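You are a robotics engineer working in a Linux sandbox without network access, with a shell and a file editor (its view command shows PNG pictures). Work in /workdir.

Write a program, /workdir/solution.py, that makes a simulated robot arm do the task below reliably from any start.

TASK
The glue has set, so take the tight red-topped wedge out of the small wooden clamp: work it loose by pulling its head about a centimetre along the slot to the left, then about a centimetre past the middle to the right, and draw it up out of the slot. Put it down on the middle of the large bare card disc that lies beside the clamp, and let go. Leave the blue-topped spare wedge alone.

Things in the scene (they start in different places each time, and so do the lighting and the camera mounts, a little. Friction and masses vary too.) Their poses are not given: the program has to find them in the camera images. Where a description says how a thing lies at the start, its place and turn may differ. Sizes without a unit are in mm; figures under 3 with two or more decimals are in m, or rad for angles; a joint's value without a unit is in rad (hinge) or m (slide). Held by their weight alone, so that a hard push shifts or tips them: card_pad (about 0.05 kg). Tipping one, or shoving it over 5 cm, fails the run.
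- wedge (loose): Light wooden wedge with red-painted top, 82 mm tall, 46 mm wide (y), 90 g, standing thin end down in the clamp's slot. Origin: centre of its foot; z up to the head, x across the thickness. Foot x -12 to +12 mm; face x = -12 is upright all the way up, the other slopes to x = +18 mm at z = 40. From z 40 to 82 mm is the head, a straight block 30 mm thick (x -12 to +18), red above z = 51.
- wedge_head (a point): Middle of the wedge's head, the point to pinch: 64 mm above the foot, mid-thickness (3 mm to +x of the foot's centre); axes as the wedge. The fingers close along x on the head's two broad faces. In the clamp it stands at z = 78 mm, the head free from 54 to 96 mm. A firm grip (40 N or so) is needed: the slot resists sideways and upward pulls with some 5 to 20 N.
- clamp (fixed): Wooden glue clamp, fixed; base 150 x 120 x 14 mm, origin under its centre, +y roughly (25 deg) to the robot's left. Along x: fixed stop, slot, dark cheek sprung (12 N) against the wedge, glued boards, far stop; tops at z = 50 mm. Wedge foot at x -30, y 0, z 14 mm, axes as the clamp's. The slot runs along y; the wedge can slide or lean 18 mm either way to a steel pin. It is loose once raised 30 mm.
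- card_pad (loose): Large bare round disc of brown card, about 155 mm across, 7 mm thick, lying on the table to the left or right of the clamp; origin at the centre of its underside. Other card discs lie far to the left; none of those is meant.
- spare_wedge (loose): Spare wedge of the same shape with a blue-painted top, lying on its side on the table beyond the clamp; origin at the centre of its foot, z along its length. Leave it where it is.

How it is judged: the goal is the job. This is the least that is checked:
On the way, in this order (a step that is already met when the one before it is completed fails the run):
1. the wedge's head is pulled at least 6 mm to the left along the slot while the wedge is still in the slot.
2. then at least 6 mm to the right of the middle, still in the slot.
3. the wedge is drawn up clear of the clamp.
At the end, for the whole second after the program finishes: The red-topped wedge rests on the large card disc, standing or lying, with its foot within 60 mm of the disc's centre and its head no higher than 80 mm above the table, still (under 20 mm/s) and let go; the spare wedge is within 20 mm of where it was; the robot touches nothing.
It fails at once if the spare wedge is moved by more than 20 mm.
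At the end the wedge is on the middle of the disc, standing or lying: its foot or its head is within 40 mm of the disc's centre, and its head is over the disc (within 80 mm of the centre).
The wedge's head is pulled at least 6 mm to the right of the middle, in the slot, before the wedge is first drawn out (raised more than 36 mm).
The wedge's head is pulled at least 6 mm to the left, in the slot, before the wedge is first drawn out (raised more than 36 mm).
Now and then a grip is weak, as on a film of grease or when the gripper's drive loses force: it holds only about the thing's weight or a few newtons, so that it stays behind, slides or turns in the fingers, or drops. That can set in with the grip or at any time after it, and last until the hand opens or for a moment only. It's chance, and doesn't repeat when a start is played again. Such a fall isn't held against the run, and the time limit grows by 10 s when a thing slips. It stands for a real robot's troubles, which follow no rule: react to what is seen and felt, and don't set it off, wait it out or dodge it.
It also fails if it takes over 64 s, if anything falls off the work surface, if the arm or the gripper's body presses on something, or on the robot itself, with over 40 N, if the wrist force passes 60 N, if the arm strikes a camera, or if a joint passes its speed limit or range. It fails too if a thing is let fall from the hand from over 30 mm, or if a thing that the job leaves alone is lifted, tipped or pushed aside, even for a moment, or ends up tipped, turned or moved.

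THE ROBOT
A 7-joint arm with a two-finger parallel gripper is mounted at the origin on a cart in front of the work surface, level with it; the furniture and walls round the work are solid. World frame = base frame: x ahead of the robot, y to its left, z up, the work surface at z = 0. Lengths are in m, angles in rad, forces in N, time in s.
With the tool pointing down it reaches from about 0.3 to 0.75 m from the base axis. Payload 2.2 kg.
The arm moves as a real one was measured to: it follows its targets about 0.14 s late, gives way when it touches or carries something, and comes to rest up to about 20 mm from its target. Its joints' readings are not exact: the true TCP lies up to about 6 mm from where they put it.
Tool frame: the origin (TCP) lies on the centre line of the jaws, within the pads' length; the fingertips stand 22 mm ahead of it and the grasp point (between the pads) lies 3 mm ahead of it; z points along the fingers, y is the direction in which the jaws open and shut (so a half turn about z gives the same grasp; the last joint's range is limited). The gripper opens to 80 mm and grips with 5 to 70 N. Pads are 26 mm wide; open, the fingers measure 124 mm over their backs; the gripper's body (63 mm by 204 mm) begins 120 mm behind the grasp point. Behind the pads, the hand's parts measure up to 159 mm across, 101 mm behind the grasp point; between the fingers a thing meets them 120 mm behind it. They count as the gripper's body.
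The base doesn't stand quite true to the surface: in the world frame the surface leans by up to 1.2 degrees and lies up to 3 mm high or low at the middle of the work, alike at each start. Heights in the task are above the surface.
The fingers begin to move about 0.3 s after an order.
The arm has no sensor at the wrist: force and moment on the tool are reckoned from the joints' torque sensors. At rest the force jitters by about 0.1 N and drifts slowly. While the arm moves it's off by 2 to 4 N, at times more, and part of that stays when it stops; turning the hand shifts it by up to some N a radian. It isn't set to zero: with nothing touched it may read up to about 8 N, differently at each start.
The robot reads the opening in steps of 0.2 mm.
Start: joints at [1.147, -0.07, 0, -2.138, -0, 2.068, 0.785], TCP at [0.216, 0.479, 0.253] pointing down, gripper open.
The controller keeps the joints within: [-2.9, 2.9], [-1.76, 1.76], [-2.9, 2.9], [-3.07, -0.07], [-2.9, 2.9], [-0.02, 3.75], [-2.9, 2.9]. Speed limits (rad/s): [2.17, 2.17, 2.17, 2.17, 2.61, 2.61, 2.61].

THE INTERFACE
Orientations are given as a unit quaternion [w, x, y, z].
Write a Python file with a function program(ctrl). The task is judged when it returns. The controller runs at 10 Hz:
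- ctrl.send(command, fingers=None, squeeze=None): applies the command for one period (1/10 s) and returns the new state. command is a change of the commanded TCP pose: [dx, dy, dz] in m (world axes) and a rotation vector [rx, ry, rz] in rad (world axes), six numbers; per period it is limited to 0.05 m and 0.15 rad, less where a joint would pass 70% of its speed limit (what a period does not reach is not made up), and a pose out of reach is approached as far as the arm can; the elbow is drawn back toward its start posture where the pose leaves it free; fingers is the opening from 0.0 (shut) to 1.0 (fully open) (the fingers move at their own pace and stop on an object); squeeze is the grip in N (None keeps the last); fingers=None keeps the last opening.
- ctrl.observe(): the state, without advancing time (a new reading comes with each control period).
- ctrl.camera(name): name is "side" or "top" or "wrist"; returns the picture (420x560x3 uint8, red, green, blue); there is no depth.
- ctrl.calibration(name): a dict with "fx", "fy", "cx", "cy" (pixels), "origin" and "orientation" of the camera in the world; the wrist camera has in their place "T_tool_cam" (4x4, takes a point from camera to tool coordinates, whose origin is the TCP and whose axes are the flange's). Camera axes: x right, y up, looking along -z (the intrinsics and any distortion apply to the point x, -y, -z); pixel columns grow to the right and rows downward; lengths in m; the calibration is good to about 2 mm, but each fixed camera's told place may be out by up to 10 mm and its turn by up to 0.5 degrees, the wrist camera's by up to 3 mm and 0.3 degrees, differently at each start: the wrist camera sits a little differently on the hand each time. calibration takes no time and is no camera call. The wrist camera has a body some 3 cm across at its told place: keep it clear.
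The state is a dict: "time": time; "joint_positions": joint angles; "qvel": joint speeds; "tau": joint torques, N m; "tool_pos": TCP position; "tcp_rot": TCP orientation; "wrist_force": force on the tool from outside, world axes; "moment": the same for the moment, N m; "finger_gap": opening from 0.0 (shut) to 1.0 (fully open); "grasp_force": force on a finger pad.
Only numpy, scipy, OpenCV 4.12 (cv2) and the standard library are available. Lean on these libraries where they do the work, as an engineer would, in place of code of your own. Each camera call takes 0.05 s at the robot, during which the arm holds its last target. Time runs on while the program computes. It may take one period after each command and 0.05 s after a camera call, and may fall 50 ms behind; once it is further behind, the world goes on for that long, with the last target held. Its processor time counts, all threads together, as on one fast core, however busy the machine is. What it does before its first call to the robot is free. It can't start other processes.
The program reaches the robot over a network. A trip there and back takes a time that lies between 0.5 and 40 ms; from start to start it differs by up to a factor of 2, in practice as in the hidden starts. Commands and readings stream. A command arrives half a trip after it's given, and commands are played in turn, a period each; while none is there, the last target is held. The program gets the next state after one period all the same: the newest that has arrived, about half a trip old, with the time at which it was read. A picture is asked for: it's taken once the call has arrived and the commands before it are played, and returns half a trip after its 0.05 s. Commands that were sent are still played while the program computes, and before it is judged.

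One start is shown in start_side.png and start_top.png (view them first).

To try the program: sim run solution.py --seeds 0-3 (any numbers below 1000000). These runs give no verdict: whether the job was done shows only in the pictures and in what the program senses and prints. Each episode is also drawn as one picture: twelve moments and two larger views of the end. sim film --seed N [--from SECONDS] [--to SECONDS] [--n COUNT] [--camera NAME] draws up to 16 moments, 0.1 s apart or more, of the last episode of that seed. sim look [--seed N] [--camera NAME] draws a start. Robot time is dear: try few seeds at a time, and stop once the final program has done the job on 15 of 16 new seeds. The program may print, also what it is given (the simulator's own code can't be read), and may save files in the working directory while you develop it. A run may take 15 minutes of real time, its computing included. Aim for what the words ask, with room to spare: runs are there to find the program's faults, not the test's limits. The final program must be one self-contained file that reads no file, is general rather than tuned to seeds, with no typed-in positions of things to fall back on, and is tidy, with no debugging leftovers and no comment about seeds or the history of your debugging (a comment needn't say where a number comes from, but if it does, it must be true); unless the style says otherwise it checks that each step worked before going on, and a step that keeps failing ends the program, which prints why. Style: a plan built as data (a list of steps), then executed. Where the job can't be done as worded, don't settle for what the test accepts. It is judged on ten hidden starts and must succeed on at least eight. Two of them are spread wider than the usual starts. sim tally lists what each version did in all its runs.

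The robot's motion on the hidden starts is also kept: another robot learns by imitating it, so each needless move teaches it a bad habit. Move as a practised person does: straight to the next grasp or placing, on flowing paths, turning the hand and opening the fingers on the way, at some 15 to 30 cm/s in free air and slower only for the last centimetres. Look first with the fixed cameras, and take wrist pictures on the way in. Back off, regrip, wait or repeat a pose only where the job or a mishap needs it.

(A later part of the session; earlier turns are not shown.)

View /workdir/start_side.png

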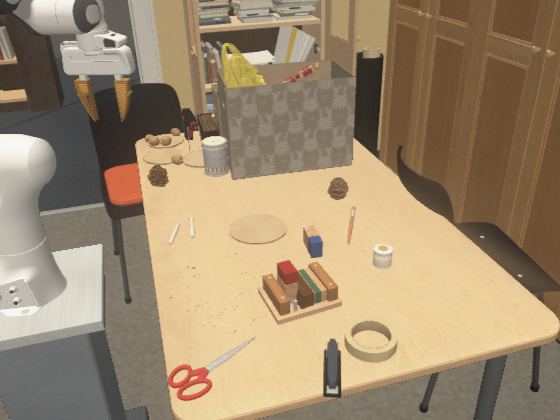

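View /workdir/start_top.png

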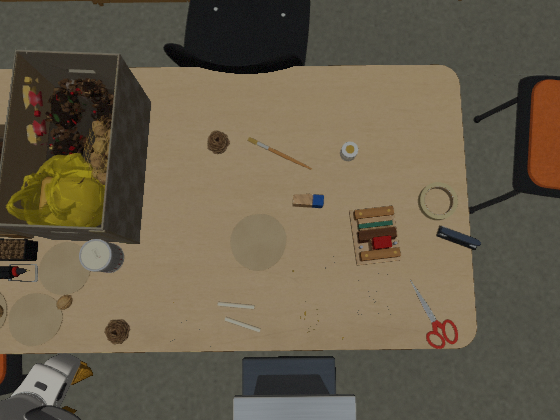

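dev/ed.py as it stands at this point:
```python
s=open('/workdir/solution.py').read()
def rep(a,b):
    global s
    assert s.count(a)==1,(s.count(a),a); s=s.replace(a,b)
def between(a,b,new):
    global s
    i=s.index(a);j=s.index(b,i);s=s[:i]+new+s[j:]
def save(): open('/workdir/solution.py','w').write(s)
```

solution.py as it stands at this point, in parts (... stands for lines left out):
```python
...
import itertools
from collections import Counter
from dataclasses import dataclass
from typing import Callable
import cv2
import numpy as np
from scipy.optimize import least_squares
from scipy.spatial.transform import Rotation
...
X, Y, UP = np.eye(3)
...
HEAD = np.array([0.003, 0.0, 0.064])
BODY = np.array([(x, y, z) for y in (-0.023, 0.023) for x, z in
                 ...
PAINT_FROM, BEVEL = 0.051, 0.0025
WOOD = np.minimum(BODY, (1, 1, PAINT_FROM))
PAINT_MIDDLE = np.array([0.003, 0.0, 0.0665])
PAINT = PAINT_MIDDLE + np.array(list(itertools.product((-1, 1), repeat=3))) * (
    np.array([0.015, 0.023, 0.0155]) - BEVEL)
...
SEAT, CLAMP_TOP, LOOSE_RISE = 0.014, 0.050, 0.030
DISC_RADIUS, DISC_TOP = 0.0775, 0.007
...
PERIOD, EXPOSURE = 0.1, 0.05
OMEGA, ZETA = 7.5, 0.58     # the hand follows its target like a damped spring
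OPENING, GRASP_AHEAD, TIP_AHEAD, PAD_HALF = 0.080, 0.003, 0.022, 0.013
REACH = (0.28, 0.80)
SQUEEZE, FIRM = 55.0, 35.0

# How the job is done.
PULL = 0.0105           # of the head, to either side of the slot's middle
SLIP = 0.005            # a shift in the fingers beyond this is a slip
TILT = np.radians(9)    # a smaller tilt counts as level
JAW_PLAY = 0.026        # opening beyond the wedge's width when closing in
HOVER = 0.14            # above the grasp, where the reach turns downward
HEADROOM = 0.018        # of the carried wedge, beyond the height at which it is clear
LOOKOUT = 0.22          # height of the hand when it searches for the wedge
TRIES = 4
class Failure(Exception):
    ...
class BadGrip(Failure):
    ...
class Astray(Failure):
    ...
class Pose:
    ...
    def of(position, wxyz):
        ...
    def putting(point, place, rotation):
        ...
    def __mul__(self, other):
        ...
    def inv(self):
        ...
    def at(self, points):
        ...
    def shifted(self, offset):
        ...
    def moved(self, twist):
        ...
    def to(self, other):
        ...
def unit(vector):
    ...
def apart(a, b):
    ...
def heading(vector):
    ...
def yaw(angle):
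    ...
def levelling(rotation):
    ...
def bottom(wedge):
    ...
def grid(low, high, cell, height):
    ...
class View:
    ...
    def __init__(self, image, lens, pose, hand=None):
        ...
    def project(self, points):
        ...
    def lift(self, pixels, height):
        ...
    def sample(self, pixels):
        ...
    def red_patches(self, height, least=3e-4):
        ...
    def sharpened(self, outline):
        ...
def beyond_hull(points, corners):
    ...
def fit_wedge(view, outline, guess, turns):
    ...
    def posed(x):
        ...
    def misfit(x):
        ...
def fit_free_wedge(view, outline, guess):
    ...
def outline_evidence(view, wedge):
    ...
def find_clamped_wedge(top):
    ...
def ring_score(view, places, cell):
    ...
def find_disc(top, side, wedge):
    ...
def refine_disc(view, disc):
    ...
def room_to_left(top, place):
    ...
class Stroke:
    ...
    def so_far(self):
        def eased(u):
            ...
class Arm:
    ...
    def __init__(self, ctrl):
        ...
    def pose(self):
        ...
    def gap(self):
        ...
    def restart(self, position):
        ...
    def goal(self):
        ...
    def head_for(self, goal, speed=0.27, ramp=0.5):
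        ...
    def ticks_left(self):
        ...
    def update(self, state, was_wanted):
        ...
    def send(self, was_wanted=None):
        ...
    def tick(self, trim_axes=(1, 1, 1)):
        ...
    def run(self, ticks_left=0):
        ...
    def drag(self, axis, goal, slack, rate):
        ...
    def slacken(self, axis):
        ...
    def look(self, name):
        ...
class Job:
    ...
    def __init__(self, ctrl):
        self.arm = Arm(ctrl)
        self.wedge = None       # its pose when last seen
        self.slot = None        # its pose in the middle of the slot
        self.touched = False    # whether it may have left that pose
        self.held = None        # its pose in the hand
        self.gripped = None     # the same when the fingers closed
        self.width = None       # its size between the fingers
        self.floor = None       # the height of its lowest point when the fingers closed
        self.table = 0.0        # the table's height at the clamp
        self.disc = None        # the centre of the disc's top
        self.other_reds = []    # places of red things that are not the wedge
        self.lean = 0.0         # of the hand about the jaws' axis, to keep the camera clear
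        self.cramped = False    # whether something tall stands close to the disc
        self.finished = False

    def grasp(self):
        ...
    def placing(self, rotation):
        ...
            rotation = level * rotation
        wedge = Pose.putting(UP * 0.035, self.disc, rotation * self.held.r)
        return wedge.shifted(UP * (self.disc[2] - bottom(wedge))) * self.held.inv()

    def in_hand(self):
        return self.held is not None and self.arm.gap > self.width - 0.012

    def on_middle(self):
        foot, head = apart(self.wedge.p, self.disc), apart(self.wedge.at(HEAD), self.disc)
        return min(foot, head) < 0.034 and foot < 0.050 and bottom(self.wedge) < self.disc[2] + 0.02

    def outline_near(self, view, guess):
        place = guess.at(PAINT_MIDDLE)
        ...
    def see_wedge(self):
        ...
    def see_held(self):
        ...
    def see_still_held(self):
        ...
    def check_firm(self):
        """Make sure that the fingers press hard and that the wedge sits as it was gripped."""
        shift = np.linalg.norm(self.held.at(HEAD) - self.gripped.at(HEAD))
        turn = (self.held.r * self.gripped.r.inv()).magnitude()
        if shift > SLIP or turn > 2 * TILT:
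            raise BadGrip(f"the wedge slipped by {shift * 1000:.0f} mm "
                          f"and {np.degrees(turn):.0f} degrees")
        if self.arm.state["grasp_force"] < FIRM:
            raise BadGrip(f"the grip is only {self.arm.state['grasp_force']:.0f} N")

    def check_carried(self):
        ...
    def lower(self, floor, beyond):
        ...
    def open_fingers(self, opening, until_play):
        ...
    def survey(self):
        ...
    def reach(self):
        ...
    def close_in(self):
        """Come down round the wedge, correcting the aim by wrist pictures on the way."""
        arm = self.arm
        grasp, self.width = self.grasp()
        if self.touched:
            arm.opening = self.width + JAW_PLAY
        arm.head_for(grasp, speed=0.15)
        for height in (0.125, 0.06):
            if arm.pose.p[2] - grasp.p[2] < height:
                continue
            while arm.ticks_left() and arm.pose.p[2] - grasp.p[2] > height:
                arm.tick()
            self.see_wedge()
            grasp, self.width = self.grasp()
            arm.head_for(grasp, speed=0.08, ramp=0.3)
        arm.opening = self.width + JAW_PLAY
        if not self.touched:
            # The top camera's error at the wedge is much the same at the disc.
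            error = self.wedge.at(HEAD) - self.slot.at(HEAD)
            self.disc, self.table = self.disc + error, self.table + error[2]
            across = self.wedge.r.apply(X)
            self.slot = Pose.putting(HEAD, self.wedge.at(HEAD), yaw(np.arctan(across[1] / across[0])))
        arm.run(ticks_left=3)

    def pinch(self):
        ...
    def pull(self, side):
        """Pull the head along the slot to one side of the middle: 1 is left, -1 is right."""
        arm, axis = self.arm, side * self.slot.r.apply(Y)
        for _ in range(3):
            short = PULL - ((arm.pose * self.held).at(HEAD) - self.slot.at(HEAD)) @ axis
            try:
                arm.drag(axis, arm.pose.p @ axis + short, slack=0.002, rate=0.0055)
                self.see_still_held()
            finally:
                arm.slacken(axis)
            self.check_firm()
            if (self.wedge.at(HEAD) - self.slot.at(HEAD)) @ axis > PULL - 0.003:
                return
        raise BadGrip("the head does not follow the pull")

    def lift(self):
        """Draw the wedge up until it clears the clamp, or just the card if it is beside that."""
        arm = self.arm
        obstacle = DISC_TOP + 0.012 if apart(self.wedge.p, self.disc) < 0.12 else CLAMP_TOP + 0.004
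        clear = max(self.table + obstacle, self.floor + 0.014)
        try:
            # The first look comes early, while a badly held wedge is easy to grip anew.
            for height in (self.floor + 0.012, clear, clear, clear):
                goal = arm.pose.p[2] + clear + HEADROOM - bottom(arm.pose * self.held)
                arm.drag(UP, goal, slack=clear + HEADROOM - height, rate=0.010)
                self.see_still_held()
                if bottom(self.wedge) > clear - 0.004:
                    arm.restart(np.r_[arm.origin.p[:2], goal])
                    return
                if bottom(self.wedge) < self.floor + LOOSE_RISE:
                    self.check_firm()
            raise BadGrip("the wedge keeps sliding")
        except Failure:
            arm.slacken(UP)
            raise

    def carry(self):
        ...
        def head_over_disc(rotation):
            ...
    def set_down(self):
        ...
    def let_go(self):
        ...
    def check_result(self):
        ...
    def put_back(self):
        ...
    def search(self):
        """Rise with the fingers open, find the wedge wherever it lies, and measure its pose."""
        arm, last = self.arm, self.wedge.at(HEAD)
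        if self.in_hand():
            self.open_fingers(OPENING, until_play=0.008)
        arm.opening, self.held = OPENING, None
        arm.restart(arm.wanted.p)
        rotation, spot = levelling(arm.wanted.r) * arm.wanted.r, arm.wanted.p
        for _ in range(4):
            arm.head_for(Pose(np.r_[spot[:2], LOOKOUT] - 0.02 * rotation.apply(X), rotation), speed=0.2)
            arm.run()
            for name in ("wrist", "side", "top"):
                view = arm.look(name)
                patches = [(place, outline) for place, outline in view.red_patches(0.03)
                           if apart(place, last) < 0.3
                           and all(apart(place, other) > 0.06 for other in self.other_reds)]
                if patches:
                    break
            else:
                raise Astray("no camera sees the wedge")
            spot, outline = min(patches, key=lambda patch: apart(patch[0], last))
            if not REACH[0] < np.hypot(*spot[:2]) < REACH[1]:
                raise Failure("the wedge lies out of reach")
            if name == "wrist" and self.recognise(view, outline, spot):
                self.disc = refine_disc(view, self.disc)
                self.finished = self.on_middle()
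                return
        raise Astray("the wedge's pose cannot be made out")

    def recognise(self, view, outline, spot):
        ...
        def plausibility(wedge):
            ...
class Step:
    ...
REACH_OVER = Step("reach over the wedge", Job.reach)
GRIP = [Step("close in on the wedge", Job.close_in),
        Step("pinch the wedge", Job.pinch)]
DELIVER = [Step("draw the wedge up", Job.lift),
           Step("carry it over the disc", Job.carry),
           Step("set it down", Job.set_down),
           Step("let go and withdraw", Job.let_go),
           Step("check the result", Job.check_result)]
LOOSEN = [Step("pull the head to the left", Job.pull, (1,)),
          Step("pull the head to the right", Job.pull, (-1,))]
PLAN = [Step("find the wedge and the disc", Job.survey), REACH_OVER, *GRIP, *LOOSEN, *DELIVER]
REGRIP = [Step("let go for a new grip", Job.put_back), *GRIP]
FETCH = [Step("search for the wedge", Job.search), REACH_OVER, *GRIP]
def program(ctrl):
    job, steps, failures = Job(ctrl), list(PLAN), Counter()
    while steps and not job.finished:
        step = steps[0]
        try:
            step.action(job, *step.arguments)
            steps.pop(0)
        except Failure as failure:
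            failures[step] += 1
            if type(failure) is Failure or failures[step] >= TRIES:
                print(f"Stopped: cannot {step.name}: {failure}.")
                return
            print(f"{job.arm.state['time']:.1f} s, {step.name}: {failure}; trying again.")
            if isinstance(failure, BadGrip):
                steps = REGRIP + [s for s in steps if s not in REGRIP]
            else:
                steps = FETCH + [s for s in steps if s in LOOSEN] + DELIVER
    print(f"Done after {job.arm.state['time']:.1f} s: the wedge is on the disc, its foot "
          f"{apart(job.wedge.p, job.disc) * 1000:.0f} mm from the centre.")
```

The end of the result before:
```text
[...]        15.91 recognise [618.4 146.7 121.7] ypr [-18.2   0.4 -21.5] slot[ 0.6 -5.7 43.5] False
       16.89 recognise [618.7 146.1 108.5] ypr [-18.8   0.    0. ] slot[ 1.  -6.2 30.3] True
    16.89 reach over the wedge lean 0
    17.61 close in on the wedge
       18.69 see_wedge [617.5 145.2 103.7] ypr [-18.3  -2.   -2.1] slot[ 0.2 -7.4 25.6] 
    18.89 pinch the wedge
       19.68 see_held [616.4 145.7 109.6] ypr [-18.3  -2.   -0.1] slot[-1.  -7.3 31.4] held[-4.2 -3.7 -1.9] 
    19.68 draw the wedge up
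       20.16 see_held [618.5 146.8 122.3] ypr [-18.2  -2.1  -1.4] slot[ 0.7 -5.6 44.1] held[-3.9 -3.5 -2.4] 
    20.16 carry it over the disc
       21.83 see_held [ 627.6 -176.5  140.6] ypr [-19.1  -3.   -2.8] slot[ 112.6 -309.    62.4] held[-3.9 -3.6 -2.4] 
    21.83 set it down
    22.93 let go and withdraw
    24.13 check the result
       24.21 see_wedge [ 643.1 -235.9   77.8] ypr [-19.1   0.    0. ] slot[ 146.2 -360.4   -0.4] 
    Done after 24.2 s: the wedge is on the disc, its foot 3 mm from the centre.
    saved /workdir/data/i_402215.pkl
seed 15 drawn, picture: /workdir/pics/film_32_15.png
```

```bash
cd /workdir; cat > dev/ed6.py <<'E'
from ed import *
rep("TRIES = 4","TRIES = 6               # of one step, before the program gives up")
rep("PULL = 0.0105 ","PULL = 0.011  ")
rep('("wrist", "side", "top")','("wrist", "top", "side")')
rep('''                if bottom(self.wedge) > clear - 0.004:
                    arm.restart(np.r_[arm.origin.p[:2], goal])
                    return
                if bottom(self.wedge) < self.floor + LOOSE_RISE:
                    self.check_firm()
''','''                is_clear = bottom(self.wedge) > clear - 0.004
                is_loose = is_clear or bottom(self.wedge) > self.floor + LOOSE_RISE
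                # A loose wedge that has slid only a little is better carried on than put back.
                if not is_loose or self.slid() > 4 * SLIP:
                    self.check_firm()
                if is_clear:
                    arm.restart(np.r_[arm.origin.p[:2], goal])
                    return
''')
rep('''        shift = np.linalg.norm(self.held.at(HEAD) - self.gripped.at(HEAD))
        turn = (self.held.r * self.gripped.r.inv()).magnitude()
''','''        shift, turn = self.slid(), (self.held.r * self.gripped.r.inv()).magnitude()
''')
rep('''    def on_middle(self):''','''    def slid(self):
        return np.linalg.norm(self.held.at(HEAD) - self.gripped.at(HEAD))

    def on_middle(self):''')
rep('''            if (self.wedge.at(HEAD) - self.slot.at(HEAD)) @ axis > PULL - 0.003:
                return
''','''            self.pulled[side] = (self.wedge.at(HEAD) - self.slot.at(HEAD)) @ axis
            if self.pulled[side] > PULL - 0.003:
                return
''')
rep('''        self.finished = False
''','''        self.pulled = {}        # how far the head was seen to go, to either side
        self.finished = False
''')
rep('''    print(f"Done after {job.arm.state['time']:.1f} s: the wedge is on the disc, its foot "
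          f"{apart(job.wedge.p, job.disc) * 1000:.0f} mm from the centre.")''','''    pulls = " and ".join(f"{way * 1000:.0f} mm" for way in job.pulled.values())
    print(f"Done: head pulled {pulls} (left, right); the wedge is on the disc, its foot "
          f"{apart(job.wedge.p, job.disc) * 1000:.0f} mm from the centre.")''')
rep('''            across = self.wedge.r.apply(X)
            self.slot = Pose.putting(HEAD, self.wedge.at(HEAD), yaw(np.arctan(across[1] / across[0])))
''','''            x, y, _ = self.wedge.r.apply(X)
            self.slot = Pose.putting(HEAD, self.wedge.at(HEAD), yaw(np.arctan(y / x)))
''')
save()
E
python3 dev/ed6.py; sed -n 1,60p solution.py; sed -n '/^# -* moving/,$p' solution.py; awk 'length>104{print FILENAME": "FNR}' solution.py
```

```text
"""Work the red-topped wedge loose, draw it out of the clamp and put it on the card disc.

The job is the list of steps in PLAN, at the end of the file. Each step checks its own result;
a step that fails names a remedy, itself a list of steps, which is put in front of what is left.
Units are metres, radians, newtons and seconds.
"""
import itertools
from collections import Counter
from dataclasses import dataclass
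from typing import Callable

import cv2
import numpy as np
from scipy.optimize import least_squares
from scipy.spatial.transform import Rotation

cv2.setNumThreads(1)

X, Y, UP = np.eye(3)

# The wedge in its own frame. The paint is a box with rounded edges: PAINT grown by BEVEL.
HEAD = np.array([0.003, 0.0, 0.064])
BODY = np.array([(x, y, z) for y in (-0.023, 0.023) for x, z in
                 ((-0.012, 0.0), (0.012, 0.0), (0.018, 0.040), (0.018, 0.082), (-0.012, 0.082))])
PAINT_FROM, BEVEL = 0.051, 0.0025
WOOD = np.minimum(BODY, (1, 1, PAINT_FROM))
PAINT_MIDDLE = np.array([0.003, 0.0, 0.0665])
PAINT = PAINT_MIDDLE + np.array(list(itertools.product((-1, 1), repeat=3))) * (
    np.array([0.015, 0.023, 0.0155]) - BEVEL)

# The clamp and the disc; heights are above the table.
SEAT, CLAMP_TOP, LOOSE_RISE = 0.014, 0.050, 0.030
DISC_RADIUS, DISC_TOP = 0.0775, 0.007

# The robot.
PERIOD, EXPOSURE = 0.1, 0.05
OMEGA, ZETA = 7.5, 0.58     # the hand follows its target like a damped spring
OPENING, GRASP_AHEAD, TIP_AHEAD, PAD_HALF = 0.080, 0.003, 0.022, 0.013
REACH = (0.28, 0.80)
SQUEEZE, FIRM = 55.0, 35.0

# How the job is done.
PULL = 0.011            # of the head, to either side of the slot's middle
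SLIP = 0.005            # a shift in the fingers beyond this is a slip
TILT = np.radians(9)    # a smaller tilt counts as level
JAW_PLAY = 0.026        # opening beyond the wedge's width when closing in
HOVER = 0.14            # above the grasp, where the reach turns downward
HEADROOM = 0.018        # of the carried wedge, beyond the height at which it is clear
LOOKOUT = 0.22          # height of the hand when it searches for the wedge
TRIES = 6               # of one step, before the program gives up


class Failure(Exception):
    """A step did not work, and there is no remedy."""


class BadGrip(Failure):
    """The wedge is still where it was gripped, but is not held properly."""


# ---------------------------------------------------------------- moving

@dataclass
class Stroke:
    """A straight move that speeds up and slows down smoothly, each over the share `ramp`."""
    twist: np.ndarray
    ticks: int
    ramp: float
    done: int = 0

    def so_far(self):
        def eased(u):
            u = min(u, self.ramp)
            return (u - self.ramp / np.pi * np.sin(np.pi * u / self.ramp)) / 2

        u, ramp = self.done / self.ticks, self.ramp
        covered = eased(u) + np.clip(u - ramp, 0, 1 - 2 * ramp) + ramp / 2 - eased(1 - u)
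        return self.twist * covered / (1 - ramp)


class Arm:
    """Moves the hand along overlapping strokes, trimming out the soft arm's standing error."""

    def __init__(self, ctrl):
        self.ctrl = ctrl
        self.state = ctrl.observe()
        self.velocity = np.zeros(3)
        self.opening = OPENING
        self.sent = self.pose               # the controller's target
        self.aim = self.pose                # where that target is to go
        self.origin = self.pose             # where the strokes start from
        self.strokes = []
        self.wanted = self.pose             # how far they have come
        self.due = self.pose.p, np.zeros(3)  # place and velocity of a faultless, lagging arm
        self.trim = np.zeros(3)

    @property
    def pose(self):
        return Pose.of(self.state["tool_pos"], self.state["tcp_rot"])

    @property
    def gap(self):
        return self.state["finger_gap"] * OPENING

    def restart(self, position):
        """Hold this position. The trim goes with the strokes: it was mostly for their friction."""
        self.origin = self.wanted = self.aim = Pose(position, self.wanted.r)
        self.strokes, self.trim = [], np.zeros(3)
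        self.due = self.pose.p, self.velocity

    def goal(self):
        pose = self.origin
        for stroke in self.strokes:
            pose = pose.moved(stroke.twist)
        return pose

    def head_for(self, goal, speed=0.27, ramp=0.5):
        """Start a stroke to a new goal; strokes still under way blend into it."""
        twist = self.goal().to(goal)
        cruise = max(np.linalg.norm(twist[:3]) / speed, np.linalg.norm(twist[3:]) / 0.9, 0.2)
        ramp = min(ramp, max(cruise, np.sqrt(cruise * ramp)))
        ticks = int(np.ceil((max(cruise, ramp) + ramp) / PERIOD))
        self.strokes.append(Stroke(twist, ticks, min(0.5, ramp / PERIOD / ticks)))

    def ticks_left(self):
        return max((stroke.ticks - stroke.done for stroke in self.strokes), default=0)

    def update(self, state, was_wanted):
        """Take in a new reading, and advance the faultless arm to its time."""
        place, velocity = self.due
        dt = (state["time"] - self.state["time"]) / 10
        for target in np.linspace(was_wanted.p, self.wanted.p, 10):
            velocity = velocity + dt * OMEGA * (OMEGA * (target - place) - 2 * ZETA * velocity)
            place = place + dt * velocity
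        self.state, self.due = state, (place, velocity)

    def send(self, was_wanted=None):
        """Run one period with the target moved toward the aim."""
        twist = self.sent.to(self.aim)
        twist /= max(1, np.linalg.norm(twist[:3]) / 0.04, np.linalg.norm(twist[3:]) / 0.12)
        state = self.ctrl.send(twist, fingers=self.opening / OPENING, squeeze=SQUEEZE)
        self.sent = self.sent.moved(twist)
        self.velocity = (state["tool_pos"] - self.state["tool_pos"]) / max(
            state["time"] - self.state["time"], PERIOD)
        self.update(state, was_wanted or self.wanted)

    def tick(self, trim_axes=(1, 1, 1)):
        """Follow the strokes for one period."""
        was_wanted, self.wanted = self.wanted, self.origin
        for stroke in self.strokes:
            stroke.done = min(stroke.done + 1, stroke.ticks)
            self.wanted = self.wanted.moved(stroke.so_far())
        if not self.ticks_left():
            self.origin, self.strokes = self.wanted, []
        error = self.due[0] - self.pose.p
        error = (error - np.clip(error, -0.001, 0.001)) * trim_axes
        gain = 0.3 / (1 + (np.linalg.norm(self.velocity) / 0.15) ** 2)
        self.trim = np.clip(self.trim + gain * error, -0.025, 0.025)
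        self.aim = self.wanted.shifted(self.trim)
        self.send(was_wanted)

    def run(self, ticks_left=0):
        while self.ticks_left() > ticks_left:
            self.tick()

    def drag(self, axis, goal, slack, rate):
        """Pull against friction until the hand's coordinate along an axis is near the goal.

        The target is led ahead by up to `rate` a period, and held back for the arm's coasting.
        """
        for _ in range(50):
            if goal - self.pose.p @ axis <= slack:
                return
            if (self.aim.p - self.pose.p) @ axis > 0.10:
                break
            speed = self.velocity @ axis
            lead = 0.5 * (goal - self.pose.p @ axis - 0.2 * speed)
            lead = np.clip(lead, 0.003 if speed < 0.01 else -0.7 * rate, rate)
            drift = self.pose.p - self.origin.p
            self.aim = self.aim.shifted(axis * lead - 0.2 * (drift - axis * (drift @ axis)))
            self.send()
        raise BadGrip("the wedge does not give way")

    def slacken(self, axis):
        """Stop pulling along an axis: hold the hand where it has come to."""
        self.restart(self.origin.p + axis * (axis @ (self.pose.p - self.origin.p)))

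    def look(self, name):
        before, start = self.pose, self.state["time"]
        image, lens = self.ctrl.camera(name), self.ctrl.calibration(name)
        self.update(self.ctrl.observe(), self.wanted)
        if name != "wrist":
            return View(image, lens, Pose.of(lens["origin"], lens["orientation"]))
        # The picture was taken one exposure before the newest reading.
        share = 1 - EXPOSURE / max(self.state["time"] - start, EXPOSURE)
        hand, mount = before.moved(before.to(self.pose) * share), lens["T_tool_cam"]
        return View(image, lens, hand * Pose(mount[:3, 3], Rotation.from_matrix(mount[:3, :3])), hand)


# ---------------------------------------------------------------- the steps

class Job:
    """What is known about the scene, and the steps that act on it."""

    def __init__(self, ctrl):
        self.arm = Arm(ctrl)
        self.wedge = None       # its pose when last seen
        self.slot = None        # its pose in the middle of the slot
        self.touched = False    # whether it may have left that pose
        self.held = None        # its pose in the hand
        self.gripped = None     # the same when the fingers closed
        self.width = None       # its size between the fingers
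        self.floor = None       # the height of its lowest point when the fingers closed
        self.table = 0.0        # the table's height at the clamp
        self.disc = None        # the centre of the disc's top
        self.other_reds = []    # places of red things that are not the wedge
        self.lean = 0.0         # of the hand about the jaws' axis, to keep the camera clear
        self.cramped = False    # whether something tall stands close to the disc
        self.pulled = {}        # how far the head was seen to go, to either side
        self.finished = False

    def grasp(self):
        """The hand's pose for pinching the wedge as it now stands or lies, and the width met."""
        x, y, z = self.wedge.r.as_matrix().T
        jaws, width = (x, 0.030) if abs(x[2]) < 0.65 else (y, 0.046)
        # Of the two equal grasps, take the one that keeps the last joint well within its range.
        jaws = jaws * np.sign(np.cos(heading(jaws) - heading(self.wedge.p) + np.radians(15)))
        down = unit(jaws * jaws[2] - UP)
        rotation = (Rotation.from_matrix(np.column_stack([np.cross(jaws, down), jaws, down]))
                    * Rotation.from_rotvec(Y * self.lean))
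        point = HEAD + UP * (0.003 if abs(z[2]) > 0.35 else -0.012)
        hand = Pose.putting(UP * GRASP_AHEAD, self.wedge.at(point), rotation)
        half = (width + JAW_PLAY) / 2
        tips = hand.at([(a, b, TIP_AHEAD) for a in (-PAD_HALF, PAD_HALF) for b in (-half, half)])
        lowest = max(bottom(self.wedge), self.table - 0.003) + 0.013
        return hand.shifted(UP * max(0.0, lowest - tips[:, 2].min())), width

    def placing(self, rotation):
        """The hand's pose, turned as given, that rests the held wedge on the disc's middle."""
        level = levelling(rotation * self.held.r)
        if level.magnitude() > TILT:
            rotation = level * rotation
        wedge = Pose.putting(UP * 0.035, self.disc, rotation * self.held.r)
        return wedge.shifted(UP * (self.disc[2] - bottom(wedge))) * self.held.inv()

    def in_hand(self):
        return self.held is not None and self.arm.gap > self.width - 0.012

    def slid(self):
        return np.linalg.norm(self.held.at(HEAD) - self.gripped.at(HEAD))

    def on_middle(self):
        foot, head = apart(self.wedge.p, self.disc), apart(self.wedge.at(HEAD), self.disc)
        return min(foot, head) < 0.034 and foot < 0.050 and bottom(self.wedge) < self.disc[2] + 0.02

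    def outline_near(self, view, guess):
        place = guess.at(PAINT_MIDDLE)
        patches = [(apart(seen, place), outline) for seen, outline in view.red_patches(place[2])]
        distance, outline = min(patches, key=lambda patch: patch[0], default=(np.inf, None))
        if distance > 0.07:
            raise Astray("the wedge is not seen where it was expected")
        return outline

    def see_wedge(self):
        """Measure the wedge's pose with the wrist camera while it is not held."""
        view = self.arm.look("wrist")
        outline = self.outline_near(view, self.wedge)
        if self.touched:
            wedge, misfit = fit_free_wedge(view, outline, self.wedge)
        else:
            wedge, misfit = fit_wedge(view, outline, self.wedge, UP)
        if misfit > 1.5 or (wedge.r * self.wedge.r.inv()).magnitude() > 0.6:
            raise Astray("the wedge does not look as expected")
        self.wedge = wedge
        return view

    def see_held(self):
        """Measure the wedge's pose in the hand; it can only shift, and turn between the pads."""
        view = self.arm.look("wrist")
        guess = view.hand * self.held
        outline = self.outline_near(view, guess)
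        # Leave out the stretches of the outline where the pads cover the wedge's edges.
        local = view.hand.inv().at(view.lift(outline, guess.at(BODY)[:, 2].max()))
        from_pad = np.abs(local[:, 1] - self.held.at(HEAD)[1]) - self.width / 2
        covered = (np.abs(local[:, 0]) < PAD_HALF + 0.005) & (np.abs(from_pad) < 0.005)
        self.wedge, _ = fit_wedge(view, outline[~covered], guess, view.hand.r.apply(Y))
        self.held = view.hand.inv() * self.wedge
        return view

    def see_still_held(self):
        if not self.in_hand():
            raise BadGrip("the fingers slid off the wedge")
        self.see_held()

    def check_firm(self):
        """Make sure that the fingers press hard and that the wedge sits as it was gripped."""
        shift, turn = self.slid(), (self.held.r * self.gripped.r.inv()).magnitude()
        if shift > SLIP or turn > 2 * TILT:
            raise BadGrip(f"the wedge slipped by {shift * 1000:.0f} mm "
                          f"and {np.degrees(turn):.0f} degrees")
        if self.arm.state["grasp_force"] < FIRM:
            raise BadGrip(f"the grip is only {self.arm.state['grasp_force']:.0f} N")

    def check_carried(self):
        if not self.in_hand():
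            self.wedge, self.held = self.arm.pose * self.held, None
            raise Astray("the wedge fell from the fingers")

    def lower(self, floor, beyond):
        """Lower the held wedge until it is felt to rest, at most `beyond` below the floor."""
        arm, forces, step = self.arm, [], 0.0
        for _ in range(50):
            self.check_carried()
            height = bottom(arm.pose * self.held) - floor
            forces.append(arm.state["wrist_force"][2])
            resting = (len(forces) > 4 and arm.velocity[2] > -0.012
                       and forces[-1] > np.median(forces) + 2.5)
            if resting or height < -beyond:
                arm.aim = arm.aim.shifted(UP * 0.005)
                return
            to_go = bottom(arm.wanted * self.held) - floor
            step = np.clip(0.27 * to_go, 0.0035, min(step + 0.004, 0.014))
            arm.origin = arm.origin.shifted(-UP * step)
            arm.tick(trim_axes=(1, 1, height > 0.025))
        raise Failure("the wedge cannot be lowered")

    def open_fingers(self, opening, until_play):
        arm = self.arm
        arm.opening, self.held = opening, None
        for _ in range(15):
            arm.send()
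            if arm.gap > self.width + until_play:
                arm.restart(arm.pose.p)
                return
        raise Failure("the fingers do not open")

    def survey(self):
        top, side = self.arm.look("top"), self.arm.look("side")
        self.wedge = self.slot = find_clamped_wedge(top)
        self.disc = find_disc(top, side, self.wedge)
        self.other_reds = [place for place, _ in top.red_patches(0.01, least=1e-4)
                           if apart(place, self.wedge.p) > 0.08]
        # The camera sits to the left of the hand, 164 mm up: lean it away from tall things.
        rooms = [room_to_left(top, place) for place in (self.wedge.p, self.disc)]
        self.lean = np.clip((0.12 - min(rooms)) / 0.164, 0.0, 0.35)
        self.cramped = rooms[1] < 0.15

    def reach(self):
        """Swing over the wedge; the move is left running, to blend into the descent."""
        self.arm.head_for(self.grasp()[0].shifted(UP * HOVER))
        self.arm.run(ticks_left=6)

    def close_in(self):
        """Come down round the wedge, correcting the aim by wrist pictures on the way."""
        arm = self.arm
        grasp, self.width = self.grasp()
        if self.touched:
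            arm.opening = self.width + JAW_PLAY
        arm.head_for(grasp, speed=0.15)
        for height in (0.125, 0.06):
            if arm.pose.p[2] - grasp.p[2] < height:
                continue
            while arm.ticks_left() and arm.pose.p[2] - grasp.p[2] > height:
                arm.tick()
            self.see_wedge()
            grasp, self.width = self.grasp()
            arm.head_for(grasp, speed=0.08, ramp=0.3)
        arm.opening = self.width + JAW_PLAY
        if not self.touched:
            # The top camera's error at the wedge is much the same at the disc.
            error = self.wedge.at(HEAD) - self.slot.at(HEAD)
            self.disc, self.table = self.disc + error, self.table + error[2]
            x, y, _ = self.wedge.r.apply(X)
            self.slot = Pose.putting(HEAD, self.wedge.at(HEAD), yaw(np.arctan(y / x)))
        arm.run(ticks_left=3)

    def pinch(self):
        arm = self.arm
        arm.opening, self.touched = 0.0, True
        for _ in range(15):
            gap = arm.gap
            arm.tick(trim_axes=np.full(3, gap > self.width + 0.016))
            stopped = gap < self.width + 0.002 and gap - arm.gap < 0.001
            if arm.state["grasp_force"] > FIRM or stopped or arm.gap < self.width - 0.012:
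                break
        if abs(arm.gap - self.width) > 0.012:
            raise Astray(f"the fingers closed to {arm.gap * 1000:.0f} mm, not on the wedge")
        arm.restart(arm.pose.p)
        self.held, self.floor = arm.pose.inv() * self.wedge, bottom(self.wedge)
        self.see_held()
        self.gripped = self.held
        self.check_firm()
        if np.linalg.norm(self.held.at(HEAD) - UP * GRASP_AHEAD) > 0.030:
            raise BadGrip("the wedge is held by its edge")

    def pull(self, side):
        """Pull the head along the slot to one side of the middle: 1 is left, -1 is right."""
        arm, axis = self.arm, side * self.slot.r.apply(Y)
        for _ in range(3):
            short = PULL - ((arm.pose * self.held).at(HEAD) - self.slot.at(HEAD)) @ axis
            try:
                arm.drag(axis, arm.pose.p @ axis + short, slack=0.002, rate=0.0055)
                self.see_still_held()
            finally:
                arm.slacken(axis)
            self.check_firm()
            self.pulled[side] = (self.wedge.at(HEAD) - self.slot.at(HEAD)) @ axis
            if self.pulled[side] > PULL - 0.003:
                return
        raise BadGrip("the head does not follow the pull")

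    def lift(self):
        """Draw the wedge up until it clears the clamp, or just the card if it is beside that."""
        arm = self.arm
        obstacle = DISC_TOP + 0.012 if apart(self.wedge.p, self.disc) < 0.12 else CLAMP_TOP + 0.004
        clear = max(self.table + obstacle, self.floor + 0.014)
        try:
            # The first look comes early, while a badly held wedge is easy to grip anew.
            for height in (self.floor + 0.012, clear, clear, clear):
                goal = arm.pose.p[2] + clear + HEADROOM - bottom(arm.pose * self.held)
                arm.drag(UP, goal, slack=clear + HEADROOM - height, rate=0.010)
                self.see_still_held()
                is_clear = bottom(self.wedge) > clear - 0.004
                is_loose = is_clear or bottom(self.wedge) > self.floor + LOOSE_RISE
                # A loose wedge that has slid only a little is better carried on than put back.
                if not is_loose or self.slid() > 4 * SLIP:
                    self.check_firm()
                if is_clear:
                    arm.restart(np.r_[arm.origin.p[:2], goal])
                    return
            raise BadGrip("the wedge keeps sliding")
        except Failure:
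            arm.slacken(UP)
            raise

    def carry(self):
        """Carry the wedge over the disc; the move is left running, to blend into the descent."""
        arm = self.arm

        def head_over_disc(rotation):
            above = self.placing(rotation)
            arm.head_for(above.shifted(UP * (arm.goal().p[2] - above.p[2])), ramp=0.45)

        rotation = arm.goal().r
        if self.cramped:
            # The lean only keeps the camera clear with the hand turned as it was at the clamp.
            rotation = yaw(heading(self.slot.r.apply(X)) - heading(rotation.apply(Y))) * rotation
        head_over_disc(rotation)
        while arm.ticks_left() > 3:
            arm.tick()
            self.check_carried()
        self.disc = refine_disc(self.see_held(), self.disc)
        head_over_disc(arm.goal().r)

    def set_down(self):
        self.lower(self.disc[2], beyond=0.014)

    def let_go(self):
        self.wedge = self.arm.pose * self.held
        self.open_fingers(OPENING, until_play=0.001)
        self.arm.head_for(self.arm.goal().shifted(UP * 0.075), speed=0.2, ramp=0.4)
        self.arm.run()

    def check_result(self):
        self.disc = refine_disc(self.see_wedge(), self.disc)
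        if not self.on_middle():
            raise Astray("the wedge is not on the middle of the disc")
        self.finished = True

    def put_back(self):
        """Let go of a badly held wedge where it was picked up, and see how it sits."""
        if self.in_hand() and bottom(self.wedge) > self.floor + 0.015:
            self.lower(self.floor + 0.003, beyond=0.0)
            self.wedge = self.arm.pose * self.held
        self.open_fingers(self.width + JAW_PLAY, until_play=0.008)
        self.see_wedge()

    def search(self):
        """Rise with the fingers open, find the wedge wherever it lies, and measure its pose."""
        arm, last = self.arm, self.wedge.at(HEAD)
        if self.in_hand():
            self.open_fingers(OPENING, until_play=0.008)
        arm.opening, self.held = OPENING, None
        arm.restart(arm.wanted.p)
        rotation, spot = levelling(arm.wanted.r) * arm.wanted.r, arm.wanted.p
        for _ in range(4):
            arm.head_for(Pose(np.r_[spot[:2], LOOKOUT] - 0.02 * rotation.apply(X), rotation), speed=0.2)
            arm.run()
            for name in ("wrist", "top", "side"):
                view = arm.look(name)
                patches = [(place, outline) for place, outline in view.red_patches(0.03)
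                           if apart(place, last) < 0.3
                           and all(apart(place, other) > 0.06 for other in self.other_reds)]
                if patches:
                    break
            else:
                raise Astray("no camera sees the wedge")
            spot, outline = min(patches, key=lambda patch: apart(patch[0], last))
            if not REACH[0] < np.hypot(*spot[:2]) < REACH[1]:
                raise Failure("the wedge lies out of reach")
            if name == "wrist" and self.recognise(view, outline, spot):
                self.disc = refine_disc(view, self.disc)
                self.finished = self.on_middle()
                return
        raise Astray("the wedge's pose cannot be made out")

    def recognise(self, view, outline, spot):
        """Work out how a fallen wedge lies; False if its paint is not in clear view."""
        x, y, _ = view.hand.inv().at(spot)
        if not (-0.01 < x < 0.08 and abs(y) < 0.08):
            return False
        # Start from each way of resting, and half way between, squared up with the outline.
        flat = view.lift(outline, spot[2])[:, :2].astype(np.float32)
        square = cv2.minAreaRect(flat * 1000)[2]
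        rests = ((0, 0), (180, 0), (90, 0), (0, 90), (45, 0), (0, 45))
        fits = [fit_free_wedge(view, outline, Pose.putting(
                    PAINT_MIDDLE, spot, Rotation.from_euler("xyz", (*rest, square + turn), degrees=True)))
                for rest in rests for turn in (0, 90, 180, 270)]

        def plausibility(wedge):
            height = bottom(wedge) - self.table
            local = self.slot.inv() * wedge
            on_clamp = apart(local.at(HEAD / 2), X * 0.03) < 0.11
            in_slot = on_clamp and abs(local.at(HEAD)[0] - HEAD[0]) < 0.01 and local.r.apply(UP)[2] > 0.9
            unsupported = max(0.0, -0.006 - height, height - (CLAMP_TOP if on_clamp else DISC_TOP) - 0.008)
            tilt = levelling(wedge.r).magnitude()
            return outline_evidence(view, wedge) - unsupported / 0.02 - 0.4 * tilt + 0.2 * in_slot

        wedge, misfit = max(fits, key=lambda fit: plausibility(fit[0]) - 0.5 * fit[1])
        if misfit > 1.2:
            return False
        self.wedge = wedge
        return True


# ---------------------------------------------------------------- the plan

@dataclass(frozen=True)
class Step:
    name: str
    action: Callable
    arguments: tuple = ()


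REACH_OVER = Step("reach over the wedge", Job.reach)
GRIP = [Step("close in on the wedge", Job.close_in),
        Step("pinch the wedge", Job.pinch)]
DELIVER = [Step("draw the wedge up", Job.lift),
           Step("carry it over the disc", Job.carry),
           Step("set it down", Job.set_down),
           Step("let go and withdraw", Job.let_go),
           Step("check the result", Job.check_result)]
LOOSEN = [Step("pull the head to the left", Job.pull, (1,)),
          Step("pull the head to the right", Job.pull, (-1,))]

PLAN = [Step("find the wedge and the disc", Job.survey), REACH_OVER, *GRIP, *LOOSEN, *DELIVER]
REGRIP = [Step("let go for a new grip", Job.put_back), *GRIP]
FETCH = [Step("search for the wedge", Job.search), REACH_OVER, *GRIP]


def program(ctrl):
    job, steps, failures = Job(ctrl), list(PLAN), Counter()
    while steps and not job.finished:
        step = steps[0]
        try:
            step.action(job, *step.arguments)
            steps.pop(0)
        except Failure as failure:
            failures[step] += 1
            if type(failure) is Failure or failures[step] >= TRIES:
                print(f"Stopped: cannot {step.name}: {failure}.")
                return
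            print(f"{job.arm.state['time']:.1f} s, {step.name}: {failure}; trying again.")
            if isinstance(failure, BadGrip):
                steps = REGRIP + [s for s in steps if s not in REGRIP]
            else:
                steps = FETCH + [s for s in steps if s in LOOSEN] + DELIVER
    pulls = " and ".join(f"{way * 1000:.0f} mm" for way in job.pulled.values())
    print(f"Done: head pulled {pulls} (left, right); the wedge is on the disc, its foot "
          f"{apart(job.wedge.p, job.disc) * 1000:.0f} mm from the centre.")
solution.py: 767
solution.py: 774
solution.py: 775
```

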